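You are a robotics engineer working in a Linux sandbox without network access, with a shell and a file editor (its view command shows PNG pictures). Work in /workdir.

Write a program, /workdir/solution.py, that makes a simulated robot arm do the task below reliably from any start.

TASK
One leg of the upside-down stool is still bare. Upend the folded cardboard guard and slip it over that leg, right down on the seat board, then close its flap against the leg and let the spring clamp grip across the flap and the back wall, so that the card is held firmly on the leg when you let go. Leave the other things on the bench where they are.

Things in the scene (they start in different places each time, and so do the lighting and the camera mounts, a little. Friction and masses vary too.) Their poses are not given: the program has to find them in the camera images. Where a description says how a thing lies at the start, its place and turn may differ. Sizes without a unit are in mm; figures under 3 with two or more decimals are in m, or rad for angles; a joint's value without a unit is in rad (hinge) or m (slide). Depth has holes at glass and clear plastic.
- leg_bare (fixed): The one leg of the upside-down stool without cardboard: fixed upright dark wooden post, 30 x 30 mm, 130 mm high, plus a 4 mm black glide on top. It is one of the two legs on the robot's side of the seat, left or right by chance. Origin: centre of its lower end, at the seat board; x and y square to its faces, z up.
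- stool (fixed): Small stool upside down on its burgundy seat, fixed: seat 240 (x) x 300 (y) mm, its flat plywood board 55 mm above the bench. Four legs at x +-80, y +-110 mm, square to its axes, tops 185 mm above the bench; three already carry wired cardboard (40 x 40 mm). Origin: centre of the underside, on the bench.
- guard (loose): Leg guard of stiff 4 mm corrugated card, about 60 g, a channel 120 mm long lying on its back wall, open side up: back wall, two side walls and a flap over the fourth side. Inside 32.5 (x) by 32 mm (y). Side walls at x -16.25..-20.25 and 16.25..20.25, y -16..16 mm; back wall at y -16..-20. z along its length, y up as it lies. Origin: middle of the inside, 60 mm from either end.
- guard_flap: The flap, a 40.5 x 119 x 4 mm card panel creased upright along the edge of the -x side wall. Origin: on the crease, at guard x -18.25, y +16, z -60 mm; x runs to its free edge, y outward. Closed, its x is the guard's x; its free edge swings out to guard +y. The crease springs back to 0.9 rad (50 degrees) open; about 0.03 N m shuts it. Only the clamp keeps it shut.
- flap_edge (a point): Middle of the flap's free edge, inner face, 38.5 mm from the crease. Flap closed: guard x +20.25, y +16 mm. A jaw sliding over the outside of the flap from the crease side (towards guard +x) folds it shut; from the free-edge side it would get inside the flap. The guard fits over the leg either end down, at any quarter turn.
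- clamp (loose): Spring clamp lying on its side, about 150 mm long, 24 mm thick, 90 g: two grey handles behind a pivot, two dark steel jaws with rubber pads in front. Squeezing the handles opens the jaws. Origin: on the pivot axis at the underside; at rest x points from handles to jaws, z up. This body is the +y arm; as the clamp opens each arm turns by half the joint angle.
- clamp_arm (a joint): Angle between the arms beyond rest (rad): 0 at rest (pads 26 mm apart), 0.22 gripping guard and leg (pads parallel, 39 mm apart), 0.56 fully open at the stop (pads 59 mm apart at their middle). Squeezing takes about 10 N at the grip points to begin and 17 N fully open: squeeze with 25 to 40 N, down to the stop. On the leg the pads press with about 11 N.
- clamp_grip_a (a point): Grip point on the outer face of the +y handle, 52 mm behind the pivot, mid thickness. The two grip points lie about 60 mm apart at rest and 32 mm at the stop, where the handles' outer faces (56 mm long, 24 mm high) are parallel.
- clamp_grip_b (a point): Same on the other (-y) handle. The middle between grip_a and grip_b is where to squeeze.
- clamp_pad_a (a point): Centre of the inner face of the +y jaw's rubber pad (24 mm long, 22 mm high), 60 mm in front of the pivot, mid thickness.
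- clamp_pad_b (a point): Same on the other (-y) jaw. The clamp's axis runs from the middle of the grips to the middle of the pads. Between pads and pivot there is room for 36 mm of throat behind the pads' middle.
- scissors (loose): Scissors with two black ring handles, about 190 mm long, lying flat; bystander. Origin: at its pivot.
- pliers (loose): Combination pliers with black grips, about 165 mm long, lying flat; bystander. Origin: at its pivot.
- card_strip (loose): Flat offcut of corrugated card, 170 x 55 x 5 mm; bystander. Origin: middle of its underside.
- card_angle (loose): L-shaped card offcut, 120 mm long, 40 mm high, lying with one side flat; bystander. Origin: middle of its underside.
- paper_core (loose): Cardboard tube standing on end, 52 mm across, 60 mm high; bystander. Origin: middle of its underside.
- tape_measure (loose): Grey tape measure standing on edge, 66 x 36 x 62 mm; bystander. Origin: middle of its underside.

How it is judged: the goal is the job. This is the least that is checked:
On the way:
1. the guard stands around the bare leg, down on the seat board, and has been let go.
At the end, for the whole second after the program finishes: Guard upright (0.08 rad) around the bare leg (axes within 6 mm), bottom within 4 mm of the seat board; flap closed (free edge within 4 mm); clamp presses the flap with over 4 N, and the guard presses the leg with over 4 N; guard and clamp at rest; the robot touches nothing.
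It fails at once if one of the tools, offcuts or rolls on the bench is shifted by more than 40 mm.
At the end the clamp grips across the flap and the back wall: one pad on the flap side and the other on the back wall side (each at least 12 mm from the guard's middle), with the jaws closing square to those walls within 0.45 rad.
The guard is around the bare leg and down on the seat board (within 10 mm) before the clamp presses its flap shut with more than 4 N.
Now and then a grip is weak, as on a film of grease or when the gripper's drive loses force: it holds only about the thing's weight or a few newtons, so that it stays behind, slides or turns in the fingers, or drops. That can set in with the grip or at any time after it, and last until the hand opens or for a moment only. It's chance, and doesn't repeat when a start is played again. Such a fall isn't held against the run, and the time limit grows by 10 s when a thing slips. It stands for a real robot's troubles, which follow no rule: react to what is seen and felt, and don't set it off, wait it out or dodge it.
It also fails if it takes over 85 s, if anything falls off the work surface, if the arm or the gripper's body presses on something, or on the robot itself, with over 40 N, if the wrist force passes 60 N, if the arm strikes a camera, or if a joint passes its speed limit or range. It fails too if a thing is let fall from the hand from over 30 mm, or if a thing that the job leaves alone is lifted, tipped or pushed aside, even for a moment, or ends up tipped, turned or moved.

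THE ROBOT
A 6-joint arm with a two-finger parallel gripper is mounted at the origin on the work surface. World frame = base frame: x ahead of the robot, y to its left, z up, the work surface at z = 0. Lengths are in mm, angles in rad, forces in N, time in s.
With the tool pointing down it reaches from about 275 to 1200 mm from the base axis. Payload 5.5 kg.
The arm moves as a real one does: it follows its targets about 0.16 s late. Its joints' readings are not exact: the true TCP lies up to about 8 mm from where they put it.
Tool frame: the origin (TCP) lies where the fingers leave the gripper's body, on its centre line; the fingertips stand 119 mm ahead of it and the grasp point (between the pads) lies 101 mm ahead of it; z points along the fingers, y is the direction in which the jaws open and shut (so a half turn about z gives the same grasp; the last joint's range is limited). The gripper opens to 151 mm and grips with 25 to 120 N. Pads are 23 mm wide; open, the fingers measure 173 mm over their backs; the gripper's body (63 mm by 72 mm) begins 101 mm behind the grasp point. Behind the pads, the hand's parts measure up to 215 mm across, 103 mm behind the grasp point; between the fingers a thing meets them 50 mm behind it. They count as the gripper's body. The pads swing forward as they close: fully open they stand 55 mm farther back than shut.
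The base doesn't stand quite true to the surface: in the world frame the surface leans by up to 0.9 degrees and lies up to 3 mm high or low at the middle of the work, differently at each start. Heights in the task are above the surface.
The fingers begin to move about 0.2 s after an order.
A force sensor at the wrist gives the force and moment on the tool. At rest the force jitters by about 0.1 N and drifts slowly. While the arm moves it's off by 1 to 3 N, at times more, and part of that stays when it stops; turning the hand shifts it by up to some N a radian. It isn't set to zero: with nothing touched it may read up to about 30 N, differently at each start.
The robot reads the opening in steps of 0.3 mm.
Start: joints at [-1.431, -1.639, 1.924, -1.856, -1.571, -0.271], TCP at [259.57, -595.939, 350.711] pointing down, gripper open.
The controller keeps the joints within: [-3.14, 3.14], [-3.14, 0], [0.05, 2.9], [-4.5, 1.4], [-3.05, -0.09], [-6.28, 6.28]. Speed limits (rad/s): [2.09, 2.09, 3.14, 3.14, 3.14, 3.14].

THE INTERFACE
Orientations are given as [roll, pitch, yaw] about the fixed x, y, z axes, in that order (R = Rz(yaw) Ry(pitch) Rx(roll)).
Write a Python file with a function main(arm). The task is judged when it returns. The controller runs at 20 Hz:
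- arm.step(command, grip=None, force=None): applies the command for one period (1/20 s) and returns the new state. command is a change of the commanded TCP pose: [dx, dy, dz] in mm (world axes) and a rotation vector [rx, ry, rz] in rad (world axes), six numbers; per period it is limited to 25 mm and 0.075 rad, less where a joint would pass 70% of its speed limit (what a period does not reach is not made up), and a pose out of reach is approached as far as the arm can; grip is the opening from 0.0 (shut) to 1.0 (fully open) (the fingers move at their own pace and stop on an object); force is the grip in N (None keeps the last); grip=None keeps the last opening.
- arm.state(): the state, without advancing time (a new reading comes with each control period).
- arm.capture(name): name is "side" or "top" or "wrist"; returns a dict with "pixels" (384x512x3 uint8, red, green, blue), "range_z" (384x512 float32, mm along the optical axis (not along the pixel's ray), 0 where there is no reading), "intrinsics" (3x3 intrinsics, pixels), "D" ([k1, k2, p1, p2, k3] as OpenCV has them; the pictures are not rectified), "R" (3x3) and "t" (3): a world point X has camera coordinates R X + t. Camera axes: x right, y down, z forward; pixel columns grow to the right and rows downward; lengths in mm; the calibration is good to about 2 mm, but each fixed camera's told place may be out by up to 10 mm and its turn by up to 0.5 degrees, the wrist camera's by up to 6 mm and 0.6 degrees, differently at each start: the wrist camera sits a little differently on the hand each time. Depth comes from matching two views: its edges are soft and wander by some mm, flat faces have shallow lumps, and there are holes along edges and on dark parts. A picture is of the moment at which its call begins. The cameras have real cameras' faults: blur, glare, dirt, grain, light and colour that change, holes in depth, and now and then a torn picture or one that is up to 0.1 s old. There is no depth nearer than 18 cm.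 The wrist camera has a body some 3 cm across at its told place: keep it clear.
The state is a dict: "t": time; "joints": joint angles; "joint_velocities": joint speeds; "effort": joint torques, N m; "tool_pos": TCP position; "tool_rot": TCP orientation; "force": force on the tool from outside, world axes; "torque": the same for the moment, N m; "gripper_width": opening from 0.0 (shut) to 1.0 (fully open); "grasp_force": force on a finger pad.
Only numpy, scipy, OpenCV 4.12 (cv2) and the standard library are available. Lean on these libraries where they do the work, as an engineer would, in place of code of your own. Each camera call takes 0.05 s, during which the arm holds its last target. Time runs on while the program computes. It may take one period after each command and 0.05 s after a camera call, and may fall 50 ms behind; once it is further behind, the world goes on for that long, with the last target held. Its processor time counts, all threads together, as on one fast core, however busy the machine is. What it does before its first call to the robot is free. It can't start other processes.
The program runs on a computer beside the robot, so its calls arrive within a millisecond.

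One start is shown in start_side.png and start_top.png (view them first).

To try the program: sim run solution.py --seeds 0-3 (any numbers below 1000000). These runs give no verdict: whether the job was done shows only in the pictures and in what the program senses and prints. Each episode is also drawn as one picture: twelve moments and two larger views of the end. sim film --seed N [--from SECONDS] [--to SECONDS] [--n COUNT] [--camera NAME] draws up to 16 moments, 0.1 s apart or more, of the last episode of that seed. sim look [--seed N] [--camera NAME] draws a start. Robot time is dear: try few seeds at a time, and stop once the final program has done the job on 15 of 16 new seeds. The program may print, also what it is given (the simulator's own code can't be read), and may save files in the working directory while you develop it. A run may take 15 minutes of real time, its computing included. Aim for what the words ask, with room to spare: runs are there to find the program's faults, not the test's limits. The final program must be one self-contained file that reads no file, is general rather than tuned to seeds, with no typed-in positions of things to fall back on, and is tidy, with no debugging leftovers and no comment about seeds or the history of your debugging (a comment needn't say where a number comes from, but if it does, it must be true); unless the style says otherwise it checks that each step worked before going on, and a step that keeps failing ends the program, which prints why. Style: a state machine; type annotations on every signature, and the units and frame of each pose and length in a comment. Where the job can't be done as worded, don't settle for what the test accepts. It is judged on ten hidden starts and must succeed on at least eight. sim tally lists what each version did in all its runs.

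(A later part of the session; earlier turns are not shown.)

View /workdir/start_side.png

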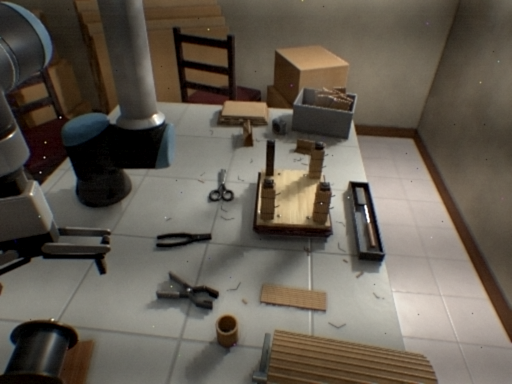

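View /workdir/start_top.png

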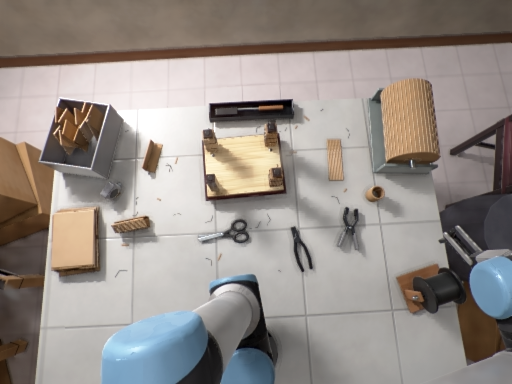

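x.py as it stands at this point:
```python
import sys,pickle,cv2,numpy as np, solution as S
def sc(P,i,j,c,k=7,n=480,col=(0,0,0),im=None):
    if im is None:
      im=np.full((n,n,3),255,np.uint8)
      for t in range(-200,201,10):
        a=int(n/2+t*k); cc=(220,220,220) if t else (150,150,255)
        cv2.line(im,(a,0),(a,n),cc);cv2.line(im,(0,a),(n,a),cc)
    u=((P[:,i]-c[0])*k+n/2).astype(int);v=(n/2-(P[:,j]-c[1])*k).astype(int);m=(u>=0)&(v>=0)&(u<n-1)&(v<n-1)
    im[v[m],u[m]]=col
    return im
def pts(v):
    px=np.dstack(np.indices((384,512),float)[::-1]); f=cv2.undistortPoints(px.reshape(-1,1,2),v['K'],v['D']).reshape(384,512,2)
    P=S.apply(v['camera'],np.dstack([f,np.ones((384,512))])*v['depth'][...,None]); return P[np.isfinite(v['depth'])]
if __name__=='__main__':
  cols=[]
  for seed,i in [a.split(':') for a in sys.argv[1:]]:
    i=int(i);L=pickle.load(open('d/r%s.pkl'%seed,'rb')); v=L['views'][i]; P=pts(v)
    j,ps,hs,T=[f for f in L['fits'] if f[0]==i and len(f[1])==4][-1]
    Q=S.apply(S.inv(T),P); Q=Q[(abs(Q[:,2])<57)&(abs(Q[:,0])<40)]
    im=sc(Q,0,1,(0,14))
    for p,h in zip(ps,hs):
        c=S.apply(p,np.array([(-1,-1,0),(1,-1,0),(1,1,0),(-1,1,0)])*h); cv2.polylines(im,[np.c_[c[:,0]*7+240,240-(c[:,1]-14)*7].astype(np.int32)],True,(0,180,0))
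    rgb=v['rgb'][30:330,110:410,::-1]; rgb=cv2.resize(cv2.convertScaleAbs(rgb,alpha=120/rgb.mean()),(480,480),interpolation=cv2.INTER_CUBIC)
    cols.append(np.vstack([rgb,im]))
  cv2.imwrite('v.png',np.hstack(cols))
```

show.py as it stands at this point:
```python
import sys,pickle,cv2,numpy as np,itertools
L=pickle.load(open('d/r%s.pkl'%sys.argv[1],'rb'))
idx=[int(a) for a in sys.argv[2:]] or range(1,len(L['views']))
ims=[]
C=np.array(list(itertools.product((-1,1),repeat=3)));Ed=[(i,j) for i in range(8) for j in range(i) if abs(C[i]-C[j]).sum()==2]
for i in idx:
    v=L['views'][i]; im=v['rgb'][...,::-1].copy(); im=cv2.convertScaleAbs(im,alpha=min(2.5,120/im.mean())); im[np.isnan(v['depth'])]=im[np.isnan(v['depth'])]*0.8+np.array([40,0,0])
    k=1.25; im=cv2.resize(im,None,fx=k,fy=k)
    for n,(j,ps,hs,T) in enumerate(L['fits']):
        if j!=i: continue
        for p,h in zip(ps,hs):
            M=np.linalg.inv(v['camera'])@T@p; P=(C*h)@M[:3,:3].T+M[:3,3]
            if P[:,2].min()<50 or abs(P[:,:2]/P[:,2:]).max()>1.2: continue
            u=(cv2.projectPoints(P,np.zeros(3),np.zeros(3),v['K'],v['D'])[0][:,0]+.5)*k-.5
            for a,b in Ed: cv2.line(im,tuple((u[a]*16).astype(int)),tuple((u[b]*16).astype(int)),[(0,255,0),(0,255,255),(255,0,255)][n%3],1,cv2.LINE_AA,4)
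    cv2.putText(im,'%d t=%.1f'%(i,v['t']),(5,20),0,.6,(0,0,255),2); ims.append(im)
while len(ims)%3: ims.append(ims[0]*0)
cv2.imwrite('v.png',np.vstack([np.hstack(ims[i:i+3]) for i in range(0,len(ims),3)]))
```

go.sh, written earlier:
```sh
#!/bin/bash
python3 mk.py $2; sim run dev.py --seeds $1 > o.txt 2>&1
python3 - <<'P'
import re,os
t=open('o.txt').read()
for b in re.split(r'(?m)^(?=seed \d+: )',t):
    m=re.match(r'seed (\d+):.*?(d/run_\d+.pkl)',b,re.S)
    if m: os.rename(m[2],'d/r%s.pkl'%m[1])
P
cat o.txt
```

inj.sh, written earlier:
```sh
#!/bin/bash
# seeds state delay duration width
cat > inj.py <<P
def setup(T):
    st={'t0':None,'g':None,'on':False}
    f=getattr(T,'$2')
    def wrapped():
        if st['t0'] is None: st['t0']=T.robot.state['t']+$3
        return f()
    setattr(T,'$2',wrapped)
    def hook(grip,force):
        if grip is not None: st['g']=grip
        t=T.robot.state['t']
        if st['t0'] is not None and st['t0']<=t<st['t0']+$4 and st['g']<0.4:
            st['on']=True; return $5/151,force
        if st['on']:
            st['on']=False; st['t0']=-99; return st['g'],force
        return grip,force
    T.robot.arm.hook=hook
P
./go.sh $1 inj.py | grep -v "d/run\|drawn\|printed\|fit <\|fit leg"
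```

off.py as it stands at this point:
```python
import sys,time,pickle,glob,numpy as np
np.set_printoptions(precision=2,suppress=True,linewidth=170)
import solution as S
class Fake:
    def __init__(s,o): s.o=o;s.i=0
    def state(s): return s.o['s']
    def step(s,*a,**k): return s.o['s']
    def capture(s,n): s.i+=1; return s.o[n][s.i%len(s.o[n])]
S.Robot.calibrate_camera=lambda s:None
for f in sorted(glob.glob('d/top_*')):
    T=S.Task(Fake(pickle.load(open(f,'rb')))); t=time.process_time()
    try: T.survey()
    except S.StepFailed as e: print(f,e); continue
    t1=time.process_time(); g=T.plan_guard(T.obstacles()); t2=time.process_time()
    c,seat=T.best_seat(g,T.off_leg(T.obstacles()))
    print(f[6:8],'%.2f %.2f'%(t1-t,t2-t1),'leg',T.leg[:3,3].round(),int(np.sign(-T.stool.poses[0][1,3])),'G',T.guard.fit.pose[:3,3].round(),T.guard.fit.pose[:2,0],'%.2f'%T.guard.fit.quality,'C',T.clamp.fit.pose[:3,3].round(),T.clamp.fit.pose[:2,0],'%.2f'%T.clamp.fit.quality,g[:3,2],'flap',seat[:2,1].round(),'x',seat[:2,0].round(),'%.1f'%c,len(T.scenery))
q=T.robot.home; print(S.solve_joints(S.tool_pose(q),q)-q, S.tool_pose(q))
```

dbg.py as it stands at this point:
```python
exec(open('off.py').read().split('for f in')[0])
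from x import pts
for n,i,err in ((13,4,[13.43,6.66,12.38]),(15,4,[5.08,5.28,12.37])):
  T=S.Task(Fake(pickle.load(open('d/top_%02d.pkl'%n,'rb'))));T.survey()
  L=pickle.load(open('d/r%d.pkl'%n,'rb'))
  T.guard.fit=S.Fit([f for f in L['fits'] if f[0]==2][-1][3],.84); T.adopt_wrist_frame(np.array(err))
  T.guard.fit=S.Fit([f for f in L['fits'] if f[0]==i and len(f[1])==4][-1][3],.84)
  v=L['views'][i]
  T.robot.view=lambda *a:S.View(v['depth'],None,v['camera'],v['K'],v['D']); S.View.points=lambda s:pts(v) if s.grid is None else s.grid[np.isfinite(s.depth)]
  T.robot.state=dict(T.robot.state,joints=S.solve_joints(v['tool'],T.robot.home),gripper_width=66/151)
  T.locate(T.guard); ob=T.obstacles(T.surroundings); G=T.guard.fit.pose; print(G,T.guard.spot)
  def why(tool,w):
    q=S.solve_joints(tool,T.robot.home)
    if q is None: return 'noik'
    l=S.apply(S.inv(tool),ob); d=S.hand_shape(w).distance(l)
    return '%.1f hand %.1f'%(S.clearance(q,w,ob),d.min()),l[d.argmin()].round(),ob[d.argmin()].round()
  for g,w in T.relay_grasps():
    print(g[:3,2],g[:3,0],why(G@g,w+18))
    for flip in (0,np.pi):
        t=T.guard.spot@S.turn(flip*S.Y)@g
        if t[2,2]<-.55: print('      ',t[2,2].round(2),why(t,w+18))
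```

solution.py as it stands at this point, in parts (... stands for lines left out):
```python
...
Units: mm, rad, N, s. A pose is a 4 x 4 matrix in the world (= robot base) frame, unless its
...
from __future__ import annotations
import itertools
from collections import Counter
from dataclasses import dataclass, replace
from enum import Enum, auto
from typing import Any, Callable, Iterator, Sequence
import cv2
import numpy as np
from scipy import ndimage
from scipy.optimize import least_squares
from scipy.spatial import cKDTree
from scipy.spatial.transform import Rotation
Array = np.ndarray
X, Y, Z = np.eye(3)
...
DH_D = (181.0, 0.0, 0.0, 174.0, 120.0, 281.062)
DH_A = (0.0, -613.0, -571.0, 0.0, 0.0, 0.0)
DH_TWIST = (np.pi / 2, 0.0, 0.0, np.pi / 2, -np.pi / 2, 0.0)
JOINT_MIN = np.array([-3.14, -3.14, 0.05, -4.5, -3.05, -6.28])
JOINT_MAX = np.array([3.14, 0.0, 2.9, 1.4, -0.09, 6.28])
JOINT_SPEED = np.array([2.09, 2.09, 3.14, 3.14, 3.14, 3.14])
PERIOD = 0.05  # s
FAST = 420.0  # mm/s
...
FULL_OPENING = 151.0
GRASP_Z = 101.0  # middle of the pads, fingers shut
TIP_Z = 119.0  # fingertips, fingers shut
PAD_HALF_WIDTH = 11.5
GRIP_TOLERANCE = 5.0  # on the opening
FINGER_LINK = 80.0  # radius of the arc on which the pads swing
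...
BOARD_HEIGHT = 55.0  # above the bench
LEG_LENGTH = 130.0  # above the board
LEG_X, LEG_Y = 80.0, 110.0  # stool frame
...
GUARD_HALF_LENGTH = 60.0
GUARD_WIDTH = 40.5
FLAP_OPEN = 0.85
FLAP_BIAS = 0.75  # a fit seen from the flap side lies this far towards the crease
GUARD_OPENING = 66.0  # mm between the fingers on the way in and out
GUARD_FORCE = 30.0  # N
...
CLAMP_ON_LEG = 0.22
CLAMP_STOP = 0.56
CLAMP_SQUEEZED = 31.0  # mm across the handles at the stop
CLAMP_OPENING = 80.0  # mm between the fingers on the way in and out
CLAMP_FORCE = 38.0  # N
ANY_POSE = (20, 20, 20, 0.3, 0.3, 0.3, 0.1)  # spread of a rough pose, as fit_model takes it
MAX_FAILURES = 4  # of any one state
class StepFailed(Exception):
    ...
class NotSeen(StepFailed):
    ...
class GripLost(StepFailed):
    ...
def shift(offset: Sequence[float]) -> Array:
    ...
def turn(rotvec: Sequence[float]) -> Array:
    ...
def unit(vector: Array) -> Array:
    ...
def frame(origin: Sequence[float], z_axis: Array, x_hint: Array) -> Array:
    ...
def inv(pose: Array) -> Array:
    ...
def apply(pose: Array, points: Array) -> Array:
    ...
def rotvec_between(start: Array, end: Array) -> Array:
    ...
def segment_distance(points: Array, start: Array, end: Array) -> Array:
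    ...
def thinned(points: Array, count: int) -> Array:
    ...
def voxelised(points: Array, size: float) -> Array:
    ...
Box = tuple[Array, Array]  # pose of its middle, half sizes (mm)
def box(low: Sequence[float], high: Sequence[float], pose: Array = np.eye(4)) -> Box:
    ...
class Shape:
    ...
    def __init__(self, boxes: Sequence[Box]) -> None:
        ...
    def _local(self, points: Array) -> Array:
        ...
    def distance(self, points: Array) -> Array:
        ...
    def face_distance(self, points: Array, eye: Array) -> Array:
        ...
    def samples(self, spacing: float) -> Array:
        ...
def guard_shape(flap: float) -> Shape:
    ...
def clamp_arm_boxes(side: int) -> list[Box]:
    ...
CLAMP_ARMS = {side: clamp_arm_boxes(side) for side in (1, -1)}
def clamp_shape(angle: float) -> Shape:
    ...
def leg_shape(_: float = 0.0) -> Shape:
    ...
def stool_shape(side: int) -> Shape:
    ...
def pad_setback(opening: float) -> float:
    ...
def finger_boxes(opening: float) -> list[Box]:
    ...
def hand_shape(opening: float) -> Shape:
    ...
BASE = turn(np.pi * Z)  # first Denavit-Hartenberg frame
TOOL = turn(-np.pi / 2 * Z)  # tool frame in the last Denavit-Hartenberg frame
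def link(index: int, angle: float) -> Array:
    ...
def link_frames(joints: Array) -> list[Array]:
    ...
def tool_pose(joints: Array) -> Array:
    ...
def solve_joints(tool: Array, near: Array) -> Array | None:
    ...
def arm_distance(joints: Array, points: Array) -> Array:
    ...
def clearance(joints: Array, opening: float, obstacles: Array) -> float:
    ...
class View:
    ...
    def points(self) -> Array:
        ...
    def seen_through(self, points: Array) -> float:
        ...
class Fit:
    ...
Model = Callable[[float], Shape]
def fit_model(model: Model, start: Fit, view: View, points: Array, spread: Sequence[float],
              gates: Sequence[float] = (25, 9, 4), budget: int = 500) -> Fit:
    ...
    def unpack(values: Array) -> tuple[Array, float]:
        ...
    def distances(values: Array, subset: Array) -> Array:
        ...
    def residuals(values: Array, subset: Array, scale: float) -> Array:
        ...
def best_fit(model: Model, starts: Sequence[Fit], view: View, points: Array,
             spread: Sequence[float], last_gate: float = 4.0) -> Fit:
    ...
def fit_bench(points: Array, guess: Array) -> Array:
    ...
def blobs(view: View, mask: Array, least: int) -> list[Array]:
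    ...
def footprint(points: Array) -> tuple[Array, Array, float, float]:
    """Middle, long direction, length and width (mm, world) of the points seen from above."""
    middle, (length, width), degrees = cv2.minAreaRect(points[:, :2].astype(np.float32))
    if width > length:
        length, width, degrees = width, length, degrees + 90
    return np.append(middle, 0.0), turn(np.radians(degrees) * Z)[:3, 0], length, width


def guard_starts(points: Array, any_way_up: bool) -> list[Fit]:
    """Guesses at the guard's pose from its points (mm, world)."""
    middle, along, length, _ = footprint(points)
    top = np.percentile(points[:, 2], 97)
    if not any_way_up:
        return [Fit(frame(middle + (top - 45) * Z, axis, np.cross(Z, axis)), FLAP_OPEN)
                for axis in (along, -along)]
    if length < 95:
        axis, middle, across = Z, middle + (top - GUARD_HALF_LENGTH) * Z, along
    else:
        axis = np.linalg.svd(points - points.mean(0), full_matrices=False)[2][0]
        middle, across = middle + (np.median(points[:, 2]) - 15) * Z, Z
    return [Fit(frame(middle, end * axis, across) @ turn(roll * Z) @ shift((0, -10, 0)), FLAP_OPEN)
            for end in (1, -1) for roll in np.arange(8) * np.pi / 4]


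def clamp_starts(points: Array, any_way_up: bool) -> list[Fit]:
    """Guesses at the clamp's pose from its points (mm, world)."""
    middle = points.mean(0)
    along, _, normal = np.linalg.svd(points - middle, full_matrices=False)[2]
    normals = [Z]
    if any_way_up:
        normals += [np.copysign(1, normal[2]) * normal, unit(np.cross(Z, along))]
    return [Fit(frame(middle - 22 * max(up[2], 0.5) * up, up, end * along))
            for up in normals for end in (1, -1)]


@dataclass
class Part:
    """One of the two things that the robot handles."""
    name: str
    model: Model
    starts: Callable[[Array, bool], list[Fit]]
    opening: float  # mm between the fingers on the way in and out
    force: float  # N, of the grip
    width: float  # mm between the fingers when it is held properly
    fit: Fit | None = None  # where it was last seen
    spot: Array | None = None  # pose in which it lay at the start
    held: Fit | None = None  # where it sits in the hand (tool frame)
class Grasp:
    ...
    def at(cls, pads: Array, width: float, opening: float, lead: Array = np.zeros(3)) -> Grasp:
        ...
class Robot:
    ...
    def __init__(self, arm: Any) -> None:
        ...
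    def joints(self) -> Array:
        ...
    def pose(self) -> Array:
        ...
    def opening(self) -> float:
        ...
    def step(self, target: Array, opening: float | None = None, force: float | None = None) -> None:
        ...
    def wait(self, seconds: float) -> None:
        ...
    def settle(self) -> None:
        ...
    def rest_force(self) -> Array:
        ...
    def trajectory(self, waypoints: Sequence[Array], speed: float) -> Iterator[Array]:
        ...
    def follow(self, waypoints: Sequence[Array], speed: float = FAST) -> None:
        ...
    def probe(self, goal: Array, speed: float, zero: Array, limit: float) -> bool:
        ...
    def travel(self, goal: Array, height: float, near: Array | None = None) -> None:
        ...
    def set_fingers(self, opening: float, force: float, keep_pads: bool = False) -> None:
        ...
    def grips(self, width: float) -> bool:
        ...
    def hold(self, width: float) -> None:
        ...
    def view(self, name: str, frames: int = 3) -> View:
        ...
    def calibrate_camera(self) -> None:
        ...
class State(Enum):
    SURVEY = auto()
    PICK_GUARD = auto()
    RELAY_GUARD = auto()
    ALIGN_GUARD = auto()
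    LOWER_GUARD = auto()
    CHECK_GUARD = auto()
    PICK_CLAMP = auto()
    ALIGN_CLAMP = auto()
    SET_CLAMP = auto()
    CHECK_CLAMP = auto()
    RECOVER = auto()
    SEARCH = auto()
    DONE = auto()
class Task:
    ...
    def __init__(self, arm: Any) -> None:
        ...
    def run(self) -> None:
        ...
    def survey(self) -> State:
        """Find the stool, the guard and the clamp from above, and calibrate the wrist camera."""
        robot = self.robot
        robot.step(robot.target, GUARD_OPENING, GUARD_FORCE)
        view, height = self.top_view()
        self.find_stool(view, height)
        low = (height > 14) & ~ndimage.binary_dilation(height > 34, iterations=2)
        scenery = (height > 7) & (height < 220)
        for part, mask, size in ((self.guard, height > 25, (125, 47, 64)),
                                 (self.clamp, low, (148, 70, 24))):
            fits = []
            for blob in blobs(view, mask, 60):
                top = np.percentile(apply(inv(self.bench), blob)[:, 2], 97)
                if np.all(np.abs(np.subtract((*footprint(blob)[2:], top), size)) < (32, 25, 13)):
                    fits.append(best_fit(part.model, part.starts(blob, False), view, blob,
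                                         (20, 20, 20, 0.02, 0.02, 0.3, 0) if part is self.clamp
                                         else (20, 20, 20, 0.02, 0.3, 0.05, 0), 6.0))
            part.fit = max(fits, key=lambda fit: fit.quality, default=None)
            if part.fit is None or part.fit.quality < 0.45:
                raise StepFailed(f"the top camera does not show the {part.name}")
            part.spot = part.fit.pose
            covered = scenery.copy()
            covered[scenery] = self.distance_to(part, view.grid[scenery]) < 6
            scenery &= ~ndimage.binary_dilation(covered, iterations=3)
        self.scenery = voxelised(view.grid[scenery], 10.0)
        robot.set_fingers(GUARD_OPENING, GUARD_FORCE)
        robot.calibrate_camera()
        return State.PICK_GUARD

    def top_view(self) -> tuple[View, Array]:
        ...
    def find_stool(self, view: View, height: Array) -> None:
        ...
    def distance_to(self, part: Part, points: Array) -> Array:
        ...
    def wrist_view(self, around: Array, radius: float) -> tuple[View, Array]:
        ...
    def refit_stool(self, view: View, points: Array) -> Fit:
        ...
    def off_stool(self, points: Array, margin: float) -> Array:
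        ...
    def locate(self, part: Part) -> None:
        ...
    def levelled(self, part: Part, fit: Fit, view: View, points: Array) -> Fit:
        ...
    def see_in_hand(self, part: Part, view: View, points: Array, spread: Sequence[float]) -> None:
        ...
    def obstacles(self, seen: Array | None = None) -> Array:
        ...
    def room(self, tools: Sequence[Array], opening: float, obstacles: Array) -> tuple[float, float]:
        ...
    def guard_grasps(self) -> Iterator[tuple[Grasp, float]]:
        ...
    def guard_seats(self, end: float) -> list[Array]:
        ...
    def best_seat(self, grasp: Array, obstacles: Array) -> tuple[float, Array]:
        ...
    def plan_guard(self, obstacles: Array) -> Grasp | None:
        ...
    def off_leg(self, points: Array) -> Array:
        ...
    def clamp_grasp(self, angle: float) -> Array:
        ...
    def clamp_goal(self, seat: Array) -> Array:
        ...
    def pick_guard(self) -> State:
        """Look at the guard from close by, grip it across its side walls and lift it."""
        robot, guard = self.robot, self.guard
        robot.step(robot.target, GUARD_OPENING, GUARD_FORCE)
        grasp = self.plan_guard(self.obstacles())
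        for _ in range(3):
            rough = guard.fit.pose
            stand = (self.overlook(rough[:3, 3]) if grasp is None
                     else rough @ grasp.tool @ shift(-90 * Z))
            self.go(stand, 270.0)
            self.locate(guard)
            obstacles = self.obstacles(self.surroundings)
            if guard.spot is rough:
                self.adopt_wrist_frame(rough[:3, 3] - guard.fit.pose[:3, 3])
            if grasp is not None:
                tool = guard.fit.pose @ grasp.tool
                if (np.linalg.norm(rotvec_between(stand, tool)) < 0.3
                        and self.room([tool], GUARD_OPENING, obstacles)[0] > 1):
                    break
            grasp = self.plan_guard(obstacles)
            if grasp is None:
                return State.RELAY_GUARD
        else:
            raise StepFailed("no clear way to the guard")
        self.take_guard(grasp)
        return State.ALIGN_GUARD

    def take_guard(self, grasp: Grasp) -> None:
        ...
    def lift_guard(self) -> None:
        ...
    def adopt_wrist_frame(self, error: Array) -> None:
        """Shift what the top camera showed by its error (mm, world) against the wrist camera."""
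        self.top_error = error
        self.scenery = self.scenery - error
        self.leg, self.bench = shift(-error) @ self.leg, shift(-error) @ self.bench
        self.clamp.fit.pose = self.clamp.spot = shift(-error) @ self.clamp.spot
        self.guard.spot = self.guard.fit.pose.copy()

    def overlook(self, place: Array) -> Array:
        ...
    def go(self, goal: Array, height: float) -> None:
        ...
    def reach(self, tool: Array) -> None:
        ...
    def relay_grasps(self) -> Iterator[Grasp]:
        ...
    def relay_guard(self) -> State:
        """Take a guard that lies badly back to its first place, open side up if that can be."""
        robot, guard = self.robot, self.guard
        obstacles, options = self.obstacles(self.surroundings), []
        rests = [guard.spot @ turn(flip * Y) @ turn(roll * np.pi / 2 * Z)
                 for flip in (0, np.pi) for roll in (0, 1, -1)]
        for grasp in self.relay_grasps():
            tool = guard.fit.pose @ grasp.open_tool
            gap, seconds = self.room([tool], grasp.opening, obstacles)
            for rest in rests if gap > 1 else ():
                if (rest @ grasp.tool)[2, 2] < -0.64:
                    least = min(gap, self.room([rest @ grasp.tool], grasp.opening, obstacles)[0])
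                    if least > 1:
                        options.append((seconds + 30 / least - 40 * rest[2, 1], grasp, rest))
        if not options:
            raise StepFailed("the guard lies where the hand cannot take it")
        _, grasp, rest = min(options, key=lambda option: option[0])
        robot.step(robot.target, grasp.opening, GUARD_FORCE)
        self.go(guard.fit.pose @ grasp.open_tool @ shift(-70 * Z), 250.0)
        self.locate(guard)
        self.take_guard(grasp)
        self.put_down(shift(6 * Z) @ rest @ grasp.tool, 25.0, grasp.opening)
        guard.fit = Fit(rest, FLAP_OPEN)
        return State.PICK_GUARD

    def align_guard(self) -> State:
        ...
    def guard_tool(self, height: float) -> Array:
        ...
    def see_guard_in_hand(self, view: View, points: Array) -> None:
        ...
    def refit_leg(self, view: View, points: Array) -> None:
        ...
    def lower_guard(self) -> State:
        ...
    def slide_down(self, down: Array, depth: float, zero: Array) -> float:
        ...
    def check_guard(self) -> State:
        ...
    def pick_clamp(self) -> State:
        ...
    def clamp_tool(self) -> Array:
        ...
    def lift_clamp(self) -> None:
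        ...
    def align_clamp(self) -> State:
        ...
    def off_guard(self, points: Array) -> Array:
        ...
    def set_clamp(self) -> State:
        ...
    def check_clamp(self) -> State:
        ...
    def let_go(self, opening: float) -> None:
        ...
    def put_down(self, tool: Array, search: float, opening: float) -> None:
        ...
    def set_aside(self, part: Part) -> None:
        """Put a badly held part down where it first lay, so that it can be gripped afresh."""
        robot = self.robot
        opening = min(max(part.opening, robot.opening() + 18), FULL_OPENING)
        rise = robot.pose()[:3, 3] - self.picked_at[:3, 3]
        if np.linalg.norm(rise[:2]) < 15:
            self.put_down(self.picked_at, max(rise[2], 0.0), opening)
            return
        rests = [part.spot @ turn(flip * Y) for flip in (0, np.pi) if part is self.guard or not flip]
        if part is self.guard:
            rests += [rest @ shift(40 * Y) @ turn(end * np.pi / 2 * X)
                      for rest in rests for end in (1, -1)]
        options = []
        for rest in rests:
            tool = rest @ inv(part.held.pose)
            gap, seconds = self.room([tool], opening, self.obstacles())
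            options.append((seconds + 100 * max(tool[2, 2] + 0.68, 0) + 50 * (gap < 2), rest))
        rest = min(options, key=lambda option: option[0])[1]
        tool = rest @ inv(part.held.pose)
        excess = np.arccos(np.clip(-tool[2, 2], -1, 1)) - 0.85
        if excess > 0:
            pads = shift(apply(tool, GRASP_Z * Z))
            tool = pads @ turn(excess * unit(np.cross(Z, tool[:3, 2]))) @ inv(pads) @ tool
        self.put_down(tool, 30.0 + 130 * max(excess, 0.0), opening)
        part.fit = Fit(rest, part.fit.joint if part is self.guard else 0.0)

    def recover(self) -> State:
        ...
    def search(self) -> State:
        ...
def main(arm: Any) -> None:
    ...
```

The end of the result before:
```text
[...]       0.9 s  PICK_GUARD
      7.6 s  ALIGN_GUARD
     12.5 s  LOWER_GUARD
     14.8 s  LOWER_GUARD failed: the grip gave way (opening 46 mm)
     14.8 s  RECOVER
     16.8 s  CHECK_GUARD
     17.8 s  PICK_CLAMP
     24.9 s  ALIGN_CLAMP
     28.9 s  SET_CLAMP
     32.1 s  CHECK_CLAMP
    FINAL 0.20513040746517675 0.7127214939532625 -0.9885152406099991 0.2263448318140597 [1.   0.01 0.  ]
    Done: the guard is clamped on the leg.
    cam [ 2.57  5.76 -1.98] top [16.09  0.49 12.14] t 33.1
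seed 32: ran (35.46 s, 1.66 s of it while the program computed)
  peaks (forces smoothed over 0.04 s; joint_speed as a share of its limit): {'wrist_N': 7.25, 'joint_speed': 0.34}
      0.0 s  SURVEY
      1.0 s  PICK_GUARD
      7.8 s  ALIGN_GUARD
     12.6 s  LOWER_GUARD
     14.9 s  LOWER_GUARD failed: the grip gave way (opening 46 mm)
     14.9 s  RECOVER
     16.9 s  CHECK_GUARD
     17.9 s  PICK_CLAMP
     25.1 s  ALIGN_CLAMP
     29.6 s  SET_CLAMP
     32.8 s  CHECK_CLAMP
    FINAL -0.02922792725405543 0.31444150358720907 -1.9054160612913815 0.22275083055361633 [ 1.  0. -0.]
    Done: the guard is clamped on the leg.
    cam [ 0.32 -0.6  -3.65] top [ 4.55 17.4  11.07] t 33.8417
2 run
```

```bash
cd /workdir; python3 - <<'E'
s=open('solution.py').read()
def rep(a,b):
    global s
    assert a in s,a
    s=s.replace(a,b)
rep("    spot: Array | None = None  # pose in which it lay at the start\n","    spot: Array | None = None  # pose in which it can be laid down, with room around it\n")
rep("            part.spot = part.fit.pose\n","")
rep('''            scenery &= ~ndimage.binary_dilation(covered, iterations=3)
''','''            covered = ndimage.binary_dilation(covered, iterations=3)
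            scenery &= ~covered
            part.spot = roomiest_spot(view, np.where(covered, 0.0, height), part.fit.pose)
''')
rep('''def guard_starts(''','''def roomiest_spot(view: View, height: Array, pose: Array) -> Array:
    """A pose moved a short way over the bench to where it is farthest from everything.

    height: of each of the view's pixels above the bench (mm).
    """
    room = ndimage.distance_transform_edt(np.abs(ndimage.gaussian_filter(height, 1.5)) < 3.2)
    places = np.nan_to_num(view.grid[..., :2])
    handy = ((np.linalg.norm(places - pose[:2, 3], axis=2) < 150)
             & (np.linalg.norm(places, axis=2) > 480))
    best = places.reshape(-1, 2)[np.argmax(room * handy)] if handy.any() else pose[:2, 3]
    return shift((*(best - pose[:2, 3]), 0)) @ pose


def guard_starts(''')
rep("            if guard.spot is rough:\n","            if not self.top_error.any():\n")
rep('''        self.leg, self.bench = shift(-error) @ self.leg, shift(-error) @ self.bench
        self.clamp.fit.pose = self.clamp.spot = shift(-error) @ self.clamp.spot
        self.guard.spot = self.guard.fit.pose.copy()
''','''        for pose in (self.leg, self.bench, self.clamp.fit.pose, self.clamp.spot, self.guard.spot):
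            pose[:3, 3] -= error
''')
rep('''        rests = [guard.spot @ turn(flip * Y) @ turn(roll * np.pi / 2 * Z)
                 for flip in (0, np.pi) for roll in (0, 1, -1)]
''','''        rests = [guard.spot @ turn(quarter * np.pi / 2 * Y) @ turn(roll * np.pi / 2 * Z)
                 for quarter in range(4) for roll in (0, 1, -1)]
''')
rep('''            for rest in rests if gap > 1 else ():
                if (rest @ grasp.tool)[2, 2] < -0.64:
                    least = min(gap, self.room([rest @ grasp.tool], grasp.opening, obstacles)[0])
                    if least > 1:
                        options.append((seconds + 30 / least - 40 * rest[2, 1], grasp, rest))
        if not options:
            raise StepFailed("the guard lies where the hand cannot take it")
        _, grasp, rest = min(options, key=lambda option: option[0])
''','''            options += [(seconds + 30 / gap - 40 * rest[2, 1] - 2 * abs(rest[:3, 2] @ guard.spot[:3, 2])
                         + np.linalg.norm(rotvec_between(guard.fit.pose, rest)), grasp, rest)
                        for rest in rests if gap > 1 and (rest @ grasp.tool)[2, 2] < -0.64]
        for _, grasp, rest in sorted(options, key=lambda option: option[0]):
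            if self.room([rest @ grasp.tool], grasp.opening, obstacles)[0] > 5:
                break
        else:
            raise StepFailed("the guard lies where the hand cannot take it")
        if np.linalg.norm(guard.fit.pose[:2, 3] - rest[:2, 3]) < 20 and rest[2, 1] < guard.fit.pose[2, 1] + 0.3:
            raise StepFailed("there is no room to turn the guard over")
''')
rep("Take a guard that lies badly back to its first place, open side up if that can be.","Take a guard that lies badly to a roomy spot, open side up if that can be.")
rep("Put a badly held part down where it first lay, so","Put a badly held part down on the bench, so")
rep('''        self.put_down(shift(6 * Z) @ rest @ grasp.tool, 25.0, grasp.opening)
        guard.fit = Fit(rest, FLAP_OPEN)
        return State.PICK_GUARD
''','''        self.put_down(shift(6 * Z) @ rest @ grasp.tool, 25.0, grasp.opening)
        guard.fit = Fit(rest, FLAP_OPEN)
        return State.PICK_GUARD
''')
open('solution.py','w').write(s)
E
sed -i 's/g=T.plan_guard(T.obstacles());/g=T.plan_guard(T.obstacles()).tool;/; s/,len(T.scenery))/,T.guard.spot[:2,3].round(),T.clamp.spot[:2,3].round())/' off.py; python3 off.py | cut -c1-12,35-65,120-230
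./inj.sh 21 align_guard 3.0 0.3 52; ./inj.sh 28-30 align_guard 0.1 0.6 41.8
```

```text
00 0.44 0.08.] -1 G [430. 335.  32.] [0.95 0.   -0.7  -0.71] flap [-1.  0.] x [0. 1.] 3.1 [320. 387.] [ 382. -344.]
01 0.31 0.11-1 G [ 505. -324.   16.] [ 0.96  -0.7  -0.71] flap [-1.  0.] x [0. 1.] 2.5 [ 464. -247.] [369. 424.]
02 0.64 0.20.] -1 G [536. 344.  35.] [0.83 0.   -0.7  -0.71] flap [-1.  0.] x [0. 1.] 3.5 [517. 306.] [ 496. -292.]
03 0.66 0.121 G [481. 303.  17.] [ 0.94 -0. -0.7  -0.71] flap [0. 1.] x [1. 0.] 2.5 [377. 301.] [ 495. -302.]
04 0.34 0.12-1 G [ 442. -387.   18.] [0.93 -0.7  -0.71] flap [-1.  0.] x [0. 1.] 2.9 [ 495. -319.] [332. 400.]
05 0.39 0.131 G [ 461. -309.    6.] [ 1.    -0.7  -0.71] flap [0. 1.] x [1. 0.] 2.5 [ 525. -245.] [570. 304.]
06 0.39 0.081 G [461. 351.  17.] [ 0.94 -0. -0.7  -0.71] flap [0. 1.] x [1. 0.] 2.4 [428. 367.] [ 301. -376.]
07 0.37 0.11-1 G [488. 384.  23.] [ 0.96 -0.   -0.7  -0.71] flap [-1.  0.] x [0. 1.] 4.2 [408. 399.] [ 358. -357.]
08 0.39 0.101 G [425. 392.  18.] [ 0.94 -0. -0.79 -0.61] flap [0. 1.] x [1. 0.] 2.8 [360. 323.] [ 476. -312.]
09 0.49 0.091 G [533. 431.  19.] [ 0.96 -0.   -0.7  -0.71] flap [0. 1.] x [1. 0.] 2.7 [500. 412.] [ 335. -381.]
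10 0.42 0.151 G [ 490. -420.   14.] [ 1.      -0.79 -0.61] flap [0. 1.] x [1. 0.] 2.8 [ 426. -299.] [329. 351.]
11 0.42 0.091 G [460. 320.  11.] [1.   0.060.7  -0.71] flap [0. 1.] x [1. 0.] 2.2 [443. 411.] [ 361. -336.]
12 0.39 0.09-1 G [458. 399.  20.] [1.   0.0-0.7  -0.71] flap [-1.  0.] x [0. 1.] 3.7 [492. 347.] [ 386. -297.]
13 0.32 0.08-1 G [484. 406.  27.] [ 0.99 -0.   -0.7  -0.71] flap [-1.  0.] x [0. 1.] 3.1 [387. 358.] [ 401. -396.]
14 0.42 0.121 G [ 517. -301.   23.] [ 0.95    -0.7  -0.71] flap [0. 1.] x [1. 0.] 2.5 [ 401. -284.] [442. 376.]
15 0.37 0.091 G [486. 379.  27.] [ 1.   -0.   -0.7  -0.71] flap [0. 1.] x [1. 0.] 2.5 [358. 363.] [ 451. -349.]
16 0.39 0.13.] -1 G [504. 364.  16.] [1.      -0.79  0.61] flap [ 0. -1.] x [1. 0.] 2.0 [394. 310.] [ 337. -389.]
17 0.39 0.101 G [480. 396.  27.] [0.99 0.14 -0.7  -0.71] flap [0. 1.] x [1. 0.] 2.8 [368. 372.] [ 342. -398.]
18 0.40 0.101 G [488. 376.  18.] [0.99 0.11 -0.7  -0.71] flap [0. 1.] x [1. 0.] 2.3 [489. 320.] [ 392. -361.]
19 0.33 0.081 G [ 497. -400.    5.] [ 0.96    -0.7  -0.71] flap [0. 1.] x [1. 0.] 2.2 [ 452. -326.] [350. 330.]
[ 0. -0.  0.    -0.92   -0.    259.57]
 [  -0.92   
 [   0.     
 [   0.     ]
seed 21: ran (41.12 s, 3.07 s of it while the program computed)
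  peaks (forces smoothed over 0.04 s; joint_speed as a share of its limit): {'wrist_N': 6.42, 'joint_speed': 0.45}
      0.0 s  SURVEY
      1.2 s  PICK_GUARD
      7.4 s  ALIGN_GUARD
     10.9 s  ALIGN_GUARD failed: the grip gave way (opening 52 mm)
     10.9 s  RECOVER
     13.0 s  SEARCH
     17.1 s  PICK_GUARD
     20.2 s  RELAY_GUARD
     31.4 s  PICK_GUARD
     34.5 s  RELAY_GUARD
     34.5 s  RELAY_GUARD failed: there is no room to turn the guard over
     34.5 s  RECOVER
     35.3 s  PICK_GUARD
     36.0 s  RELAY_GUARD
     36.0 s  RELAY_GUARD failed: there is no room to turn the guard over
     36.0 s  RECOVER
     37.1 s  PICK_GUARD
     37.9 s  RELAY_GUARD
     37.9 s  RELAY_GUARD failed: there is no room to turn the guard over
     37.9 s  RECOVER
     38.8 s  PICK_GUARD
     39.5 s  RELAY_GUARD
     39.5 s  RELAY_GUARD failed: there is no room to turn the guard over
    Giving up: RELAY_GUARD keeps failing (there is no room to turn the guard over).
    cam [ 1.91  1.56 -3.51] top [ 5.39 -1.29  4.58] t 39.5
1 run
seed 28: ran (37.54 s, 1.59 s of it while the program computed)
  peaks (forces smoothed over 0.04 s; joint_speed as a share of its limit): {'wrist_N': 10.57, 'joint_speed': 0.48}
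      0.0 s  SURVEY
      1.0 s  PICK_GUARD
      8.7 s  ALIGN_GUARD
     13.5 s  LOWER_GUARD
     20.3 s  CHECK_GUARD
     20.9 s  PICK_CLAMP
     27.6 s  ALIGN_CLAMP
     31.7 s  SET_CLAMP
     34.9 s  CHECK_CLAMP
    FINAL 1.2403226987424247 -0.027851478211870062 1.1851616680251666 0.23744809220656674 [1.   0.01 0.01]
    Done: the guard is clamped on the leg.
    cam [ 3.   -1.33  0.81] top [-4.64 20.48 11.65] t 35.825
seed 29: ran (50.47 s, 2.82 s of it while the program computed)
  peaks (forces smoothed over 0.04 s; joint_speed as a share of its limit): {'wrist_N': 37.09, 'joint_speed': 0.4}
      0.0 s  SURVEY
      1.0 s  PICK_GUARD
      7.8 s  ALIGN_GUARD
     10.7 s  ALIGN_GUARD failed: the guard has turned in the hand
     10.7 s  RECOVER
     16.9 s  PICK_GUARD
     21.8 s  ALIGN_GUARD
     26.4 s  LOWER_GUARD
     31.7 s  CHECK_GUARD
     32.4 s  PICK_CLAMP
     39.9 s  ALIGN_CLAMP
     44.0 s  SET_CLAMP
     47.2 s  CHECK_CLAMP
    FINAL -0.19109079757287617 0.246657205276684 -2.515538689708716 0.22431613989241753 [ 1.  0. -0.]
    Done: the guard is clamped on the leg.
    cam [-3.43  1.11 -4.47] top [ 2.65  4.84 -3.73] t 48.2417
seed 30: ran (51.98 s, 2.53 s of it while the program computed)
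  peaks (forces smoothed over 0.04 s; joint_speed as a share of its limit): {'wrist_N': 49.98, 'joint_speed': 0.42}
      0.0 s  SURVEY
      1.0 s  PICK_GUARD
      7.5 s  ALIGN_GUARD
     10.5 s  ALIGN_GUARD failed: the guard has turned in the hand
     10.5 s  RECOVER
     16.4 s  PICK_GUARD
     21.5 s  ALIGN_GUARD
     26.0 s  LOWER_GUARD
     31.3 s  CHECK_GUARD
     31.9 s  PICK_CLAMP
     39.2 s  ALIGN_CLAMP
     46.0 s  SET_CLAMP
     49.2 s  CHECK_CLAMP
    FINAL 1.2084627030783537 0.32716046712207536 -2.6822623274770745 0.24121309532666746 [1.   0.02 0.  ]
    Done: the guard is clamped on the leg.
    cam [-3.26  0.54  0.74] top [ -2.15 -11.24   0.11] t 50.1917
3 run
```

```bash
cd /workdir; cat > touch.py <<'E'
def setup(T):
    def pg():
        r=T.robot; p=T.guard.spot[:3,3]; far=T.clamp.spot[:3,3]
        cand=[np.array([x,y,0.]) for x in range(350,600,20) for y in range(-450,-200,20)]
        ob=np.vstack([T.scenery,apply(T.guard.fit.pose,guard_shape(.8).samples(10)),apply(T.clamp.fit.pose,clamp_shape(0).samples(10))])
        p=max(cand,key=lambda c:np.linalg.norm(ob[:,:2]-c[:2],axis=1).min())
        r.travel(frame(p+200*Z,-Z,X),270); b=fit_bench(r.view('wrist').points(),T.bench)
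        tip=lambda:apply(inv(b)@r.pose(),np.array([0,0,TIP_Z-pad_setback(r.opening())]))[2]
        r.follow([shift(-(tip()-8)*Z)@r.target],150); r.settle(); z=r.rest_force()
        st=r.target
        for i in range(80):
            r.step(shift(-i*0.2*Z)@st)
            if np.linalg.norm(r.state['force']-z)>4: break
        print('  TOUCH tip height at contact %.2f'%tip()); r.step(st); r.wait(.3)
        return State.DONE
    T.pick_guard=pg
E
./go.sh 1-4 touch.py | grep "TOUCH\|cam \|peaks"
cat > dbg.py <<'E'
exec(open('off.py').read().split('for f in')[0])
from x import pts
L=pickle.load(open('d/r21.pkl','rb'))
def V(v):
    px=np.dstack(np.indices((384,512),float)[::-1]); import cv2; f=cv2.undistortPoints(px.reshape(-1,1,2),v['K'],v['D']).reshape(384,512,2)
    return S.View(v['depth'].astype(float),S.apply(v['camera'],np.dstack([f,np.ones((384,512))])*v['depth'][...,None]),v['camera'].copy(),v['K'],v['D'])
T=S.Task(Fake(pickle.load(open('d/top_00.pkl','rb')))); T.robot.view=lambda *a:V(L['views'][0]); T.survey(); T.adopt_wrist_frame(np.array([5.39,-1.29,4.58]))
i=len(L['views'])-1; v=L['views'][i]
T.guard.fit=S.Fit([f for f in L['fits'] if f[0]==i and len(f[1])==4][-1][3],.84); T.robot.view=lambda *a:V(v)
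T.robot.state=dict(T.robot.state,joints=S.solve_joints(v['tool'],T.robot.home),gripper_width=66/151)
T.locate(T.guard); ob=T.obstacles(T.surroundings); G=T.guard.fit.pose; print(G,T.guard.spot)
def why(tool,w):
    q=S.solve_joints(tool,T.robot.home)
    if q is None: return 'noik'
    l=S.apply(S.inv(tool),ob); d=S.hand_shape(w).distance(l)
    return '%.1f hand %.1f'%(S.clearance(q,w,ob),d.min()),l[d.argmin()].round(),ob[d.argmin()].round()
for g in T.relay_grasps():
    if g.width<100: continue
    print(g.tool[:3,2],g.tool[:3,0],why(G@g.tool,g.opening))
    for k in range(4):
        t=T.guard.spot@S.turn(k*np.pi/2*S.Y)@g.tool
        if t[2,2]<-.55: print('      ',t[2,2].round(2),why(t,g.opening))
E
python3 dbg.py; python3 show.py 21 5 6 7
```

View /workdir/v.png

```text
  peaks (forces smoothed over 0.04 s; joint_speed as a share of its limit): {'wrist_N': 10.51, 'joint_speed': 0.32}
      TOUCH tip height at contact 1.78
    cam [-2.6  -3.12 -3.11] top [0. 0. 0.] t 6.8333
  peaks (forces smoothed over 0.04 s; joint_speed as a share of its limit): {'wrist_N': 8.8, 'joint_speed': 0.35}
      TOUCH tip height at contact 2.94
    cam [-4.77  2.08 -1.07] top [0. 0. 0.] t 6.7583
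  peaks (forces smoothed over 0.04 s; joint_speed as a share of its limit): {'wrist_N': 12.81, 'joint_speed': 0.35}
      TOUCH tip height at contact 2.81
    cam [ 0.08  0.83 -4.33] top [0. 0. 0.] t 6.8583
  peaks (forces smoothed over 0.04 s; joint_speed as a share of its limit): {'wrist_N': 13.49, 'joint_speed': 0.31}
      TOUCH tip height at contact 2.48
    cam [0.27 0.96 2.99] top [0. 0. 0.] t 7.5
[[  -0.03   -0.91    0.41  324.91]
 [  -0.      0.41    0.91 -365.83]
 [  -1.      0.02   -0.01   18.82]
 [   0.      0.      0.      1.  ]] [[   0.92    0.01   -0.4   320.88]
 [  -0.4    -0.02   -0.92 -363.79]
 [  -0.02    1.     -0.02   18.75]
 [   0.      0.      0.      1.  ]]
[ 0.72 -0.7   0.  ] [-0.7  -0.72  0.  ] noik
       -0.71 noik
       -0.69 ('0.0 hand 0.0', array([  64.,   37., -194.]), array([ 189., -578.,  157.]))
       -0.68 ('0.0 hand 0.0', array([ 117.,   33., -109.]), array([ 512., -484.,   58.]))
       -0.71 ('28.2 hand 28.2', array([66., -8., 22.]), array([ 351., -275.,   10.]))
[ 0.91 -0.41  0.  ] [-0.41 -0.91  0.  ] ('16.7 hand 16.7', array([-20., -94.,  85.]), array([ 351., -275.,   10.]))
[ 1.   -0.02  0.  ] [-0.02 -1.    0.  ] ('18.4 hand 18.4', array([-14., -94.,  92.]), array([ 351., -275.,   10.]))
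[0.93 0.37 0.  ] [ 0.37 -0.93  0.  ] ('21.1 hand 21.1', array([ -6., -94.,  96.]), array([ 351., -275.,   10.]))
[0.75 0.67 0.  ] [ 0.67 -0.75  0.  ] ('20.8 hand 20.8', array([141.,  32., -96.]), array([ 512., -484.,   58.]))
[ 0.72 -0.7   0.  ] [0.7  0.72 0.  ] noik
       -0.71 noik
       -0.69 ('0.0 hand 0.0', array([ -64.,  -37., -194.]), array([ 189., -578.,  157.]))
       -0.68 ('19.9 hand 19.9', array([ 5., 93., 94.]), array([ 351., -275.,   10.]))
       -0.71 ('28.2 hand 28.2', array([-66.,   8.,  22.]), array([ 351., -275.,   10.]))
[ 0.91 -0.41  0.  ] [0.41 0.91 0.  ] ('16.7 hand 16.7', array([20., 94., 85.]), array([ 351., -275.,   10.]))
[ 1.   -0.02  0.  ] [0.02 1.   0.  ] ('18.4 hand 18.4', array([14., 94., 92.]), array([ 351., -275.,   10.]))
[0.93 0.37 0.  ] [-0.37  0.93  0.  ] ('21.1 hand 21.1', array([ 6., 94., 96.]), array([ 351., -275.,   10.]))
[0.75 0.67 0.  ] [-0.67  0.75  0.  ] ('21.6 hand 21.6', array([-2., 94., 96.]), array([ 351., -275.,   10.]))
```

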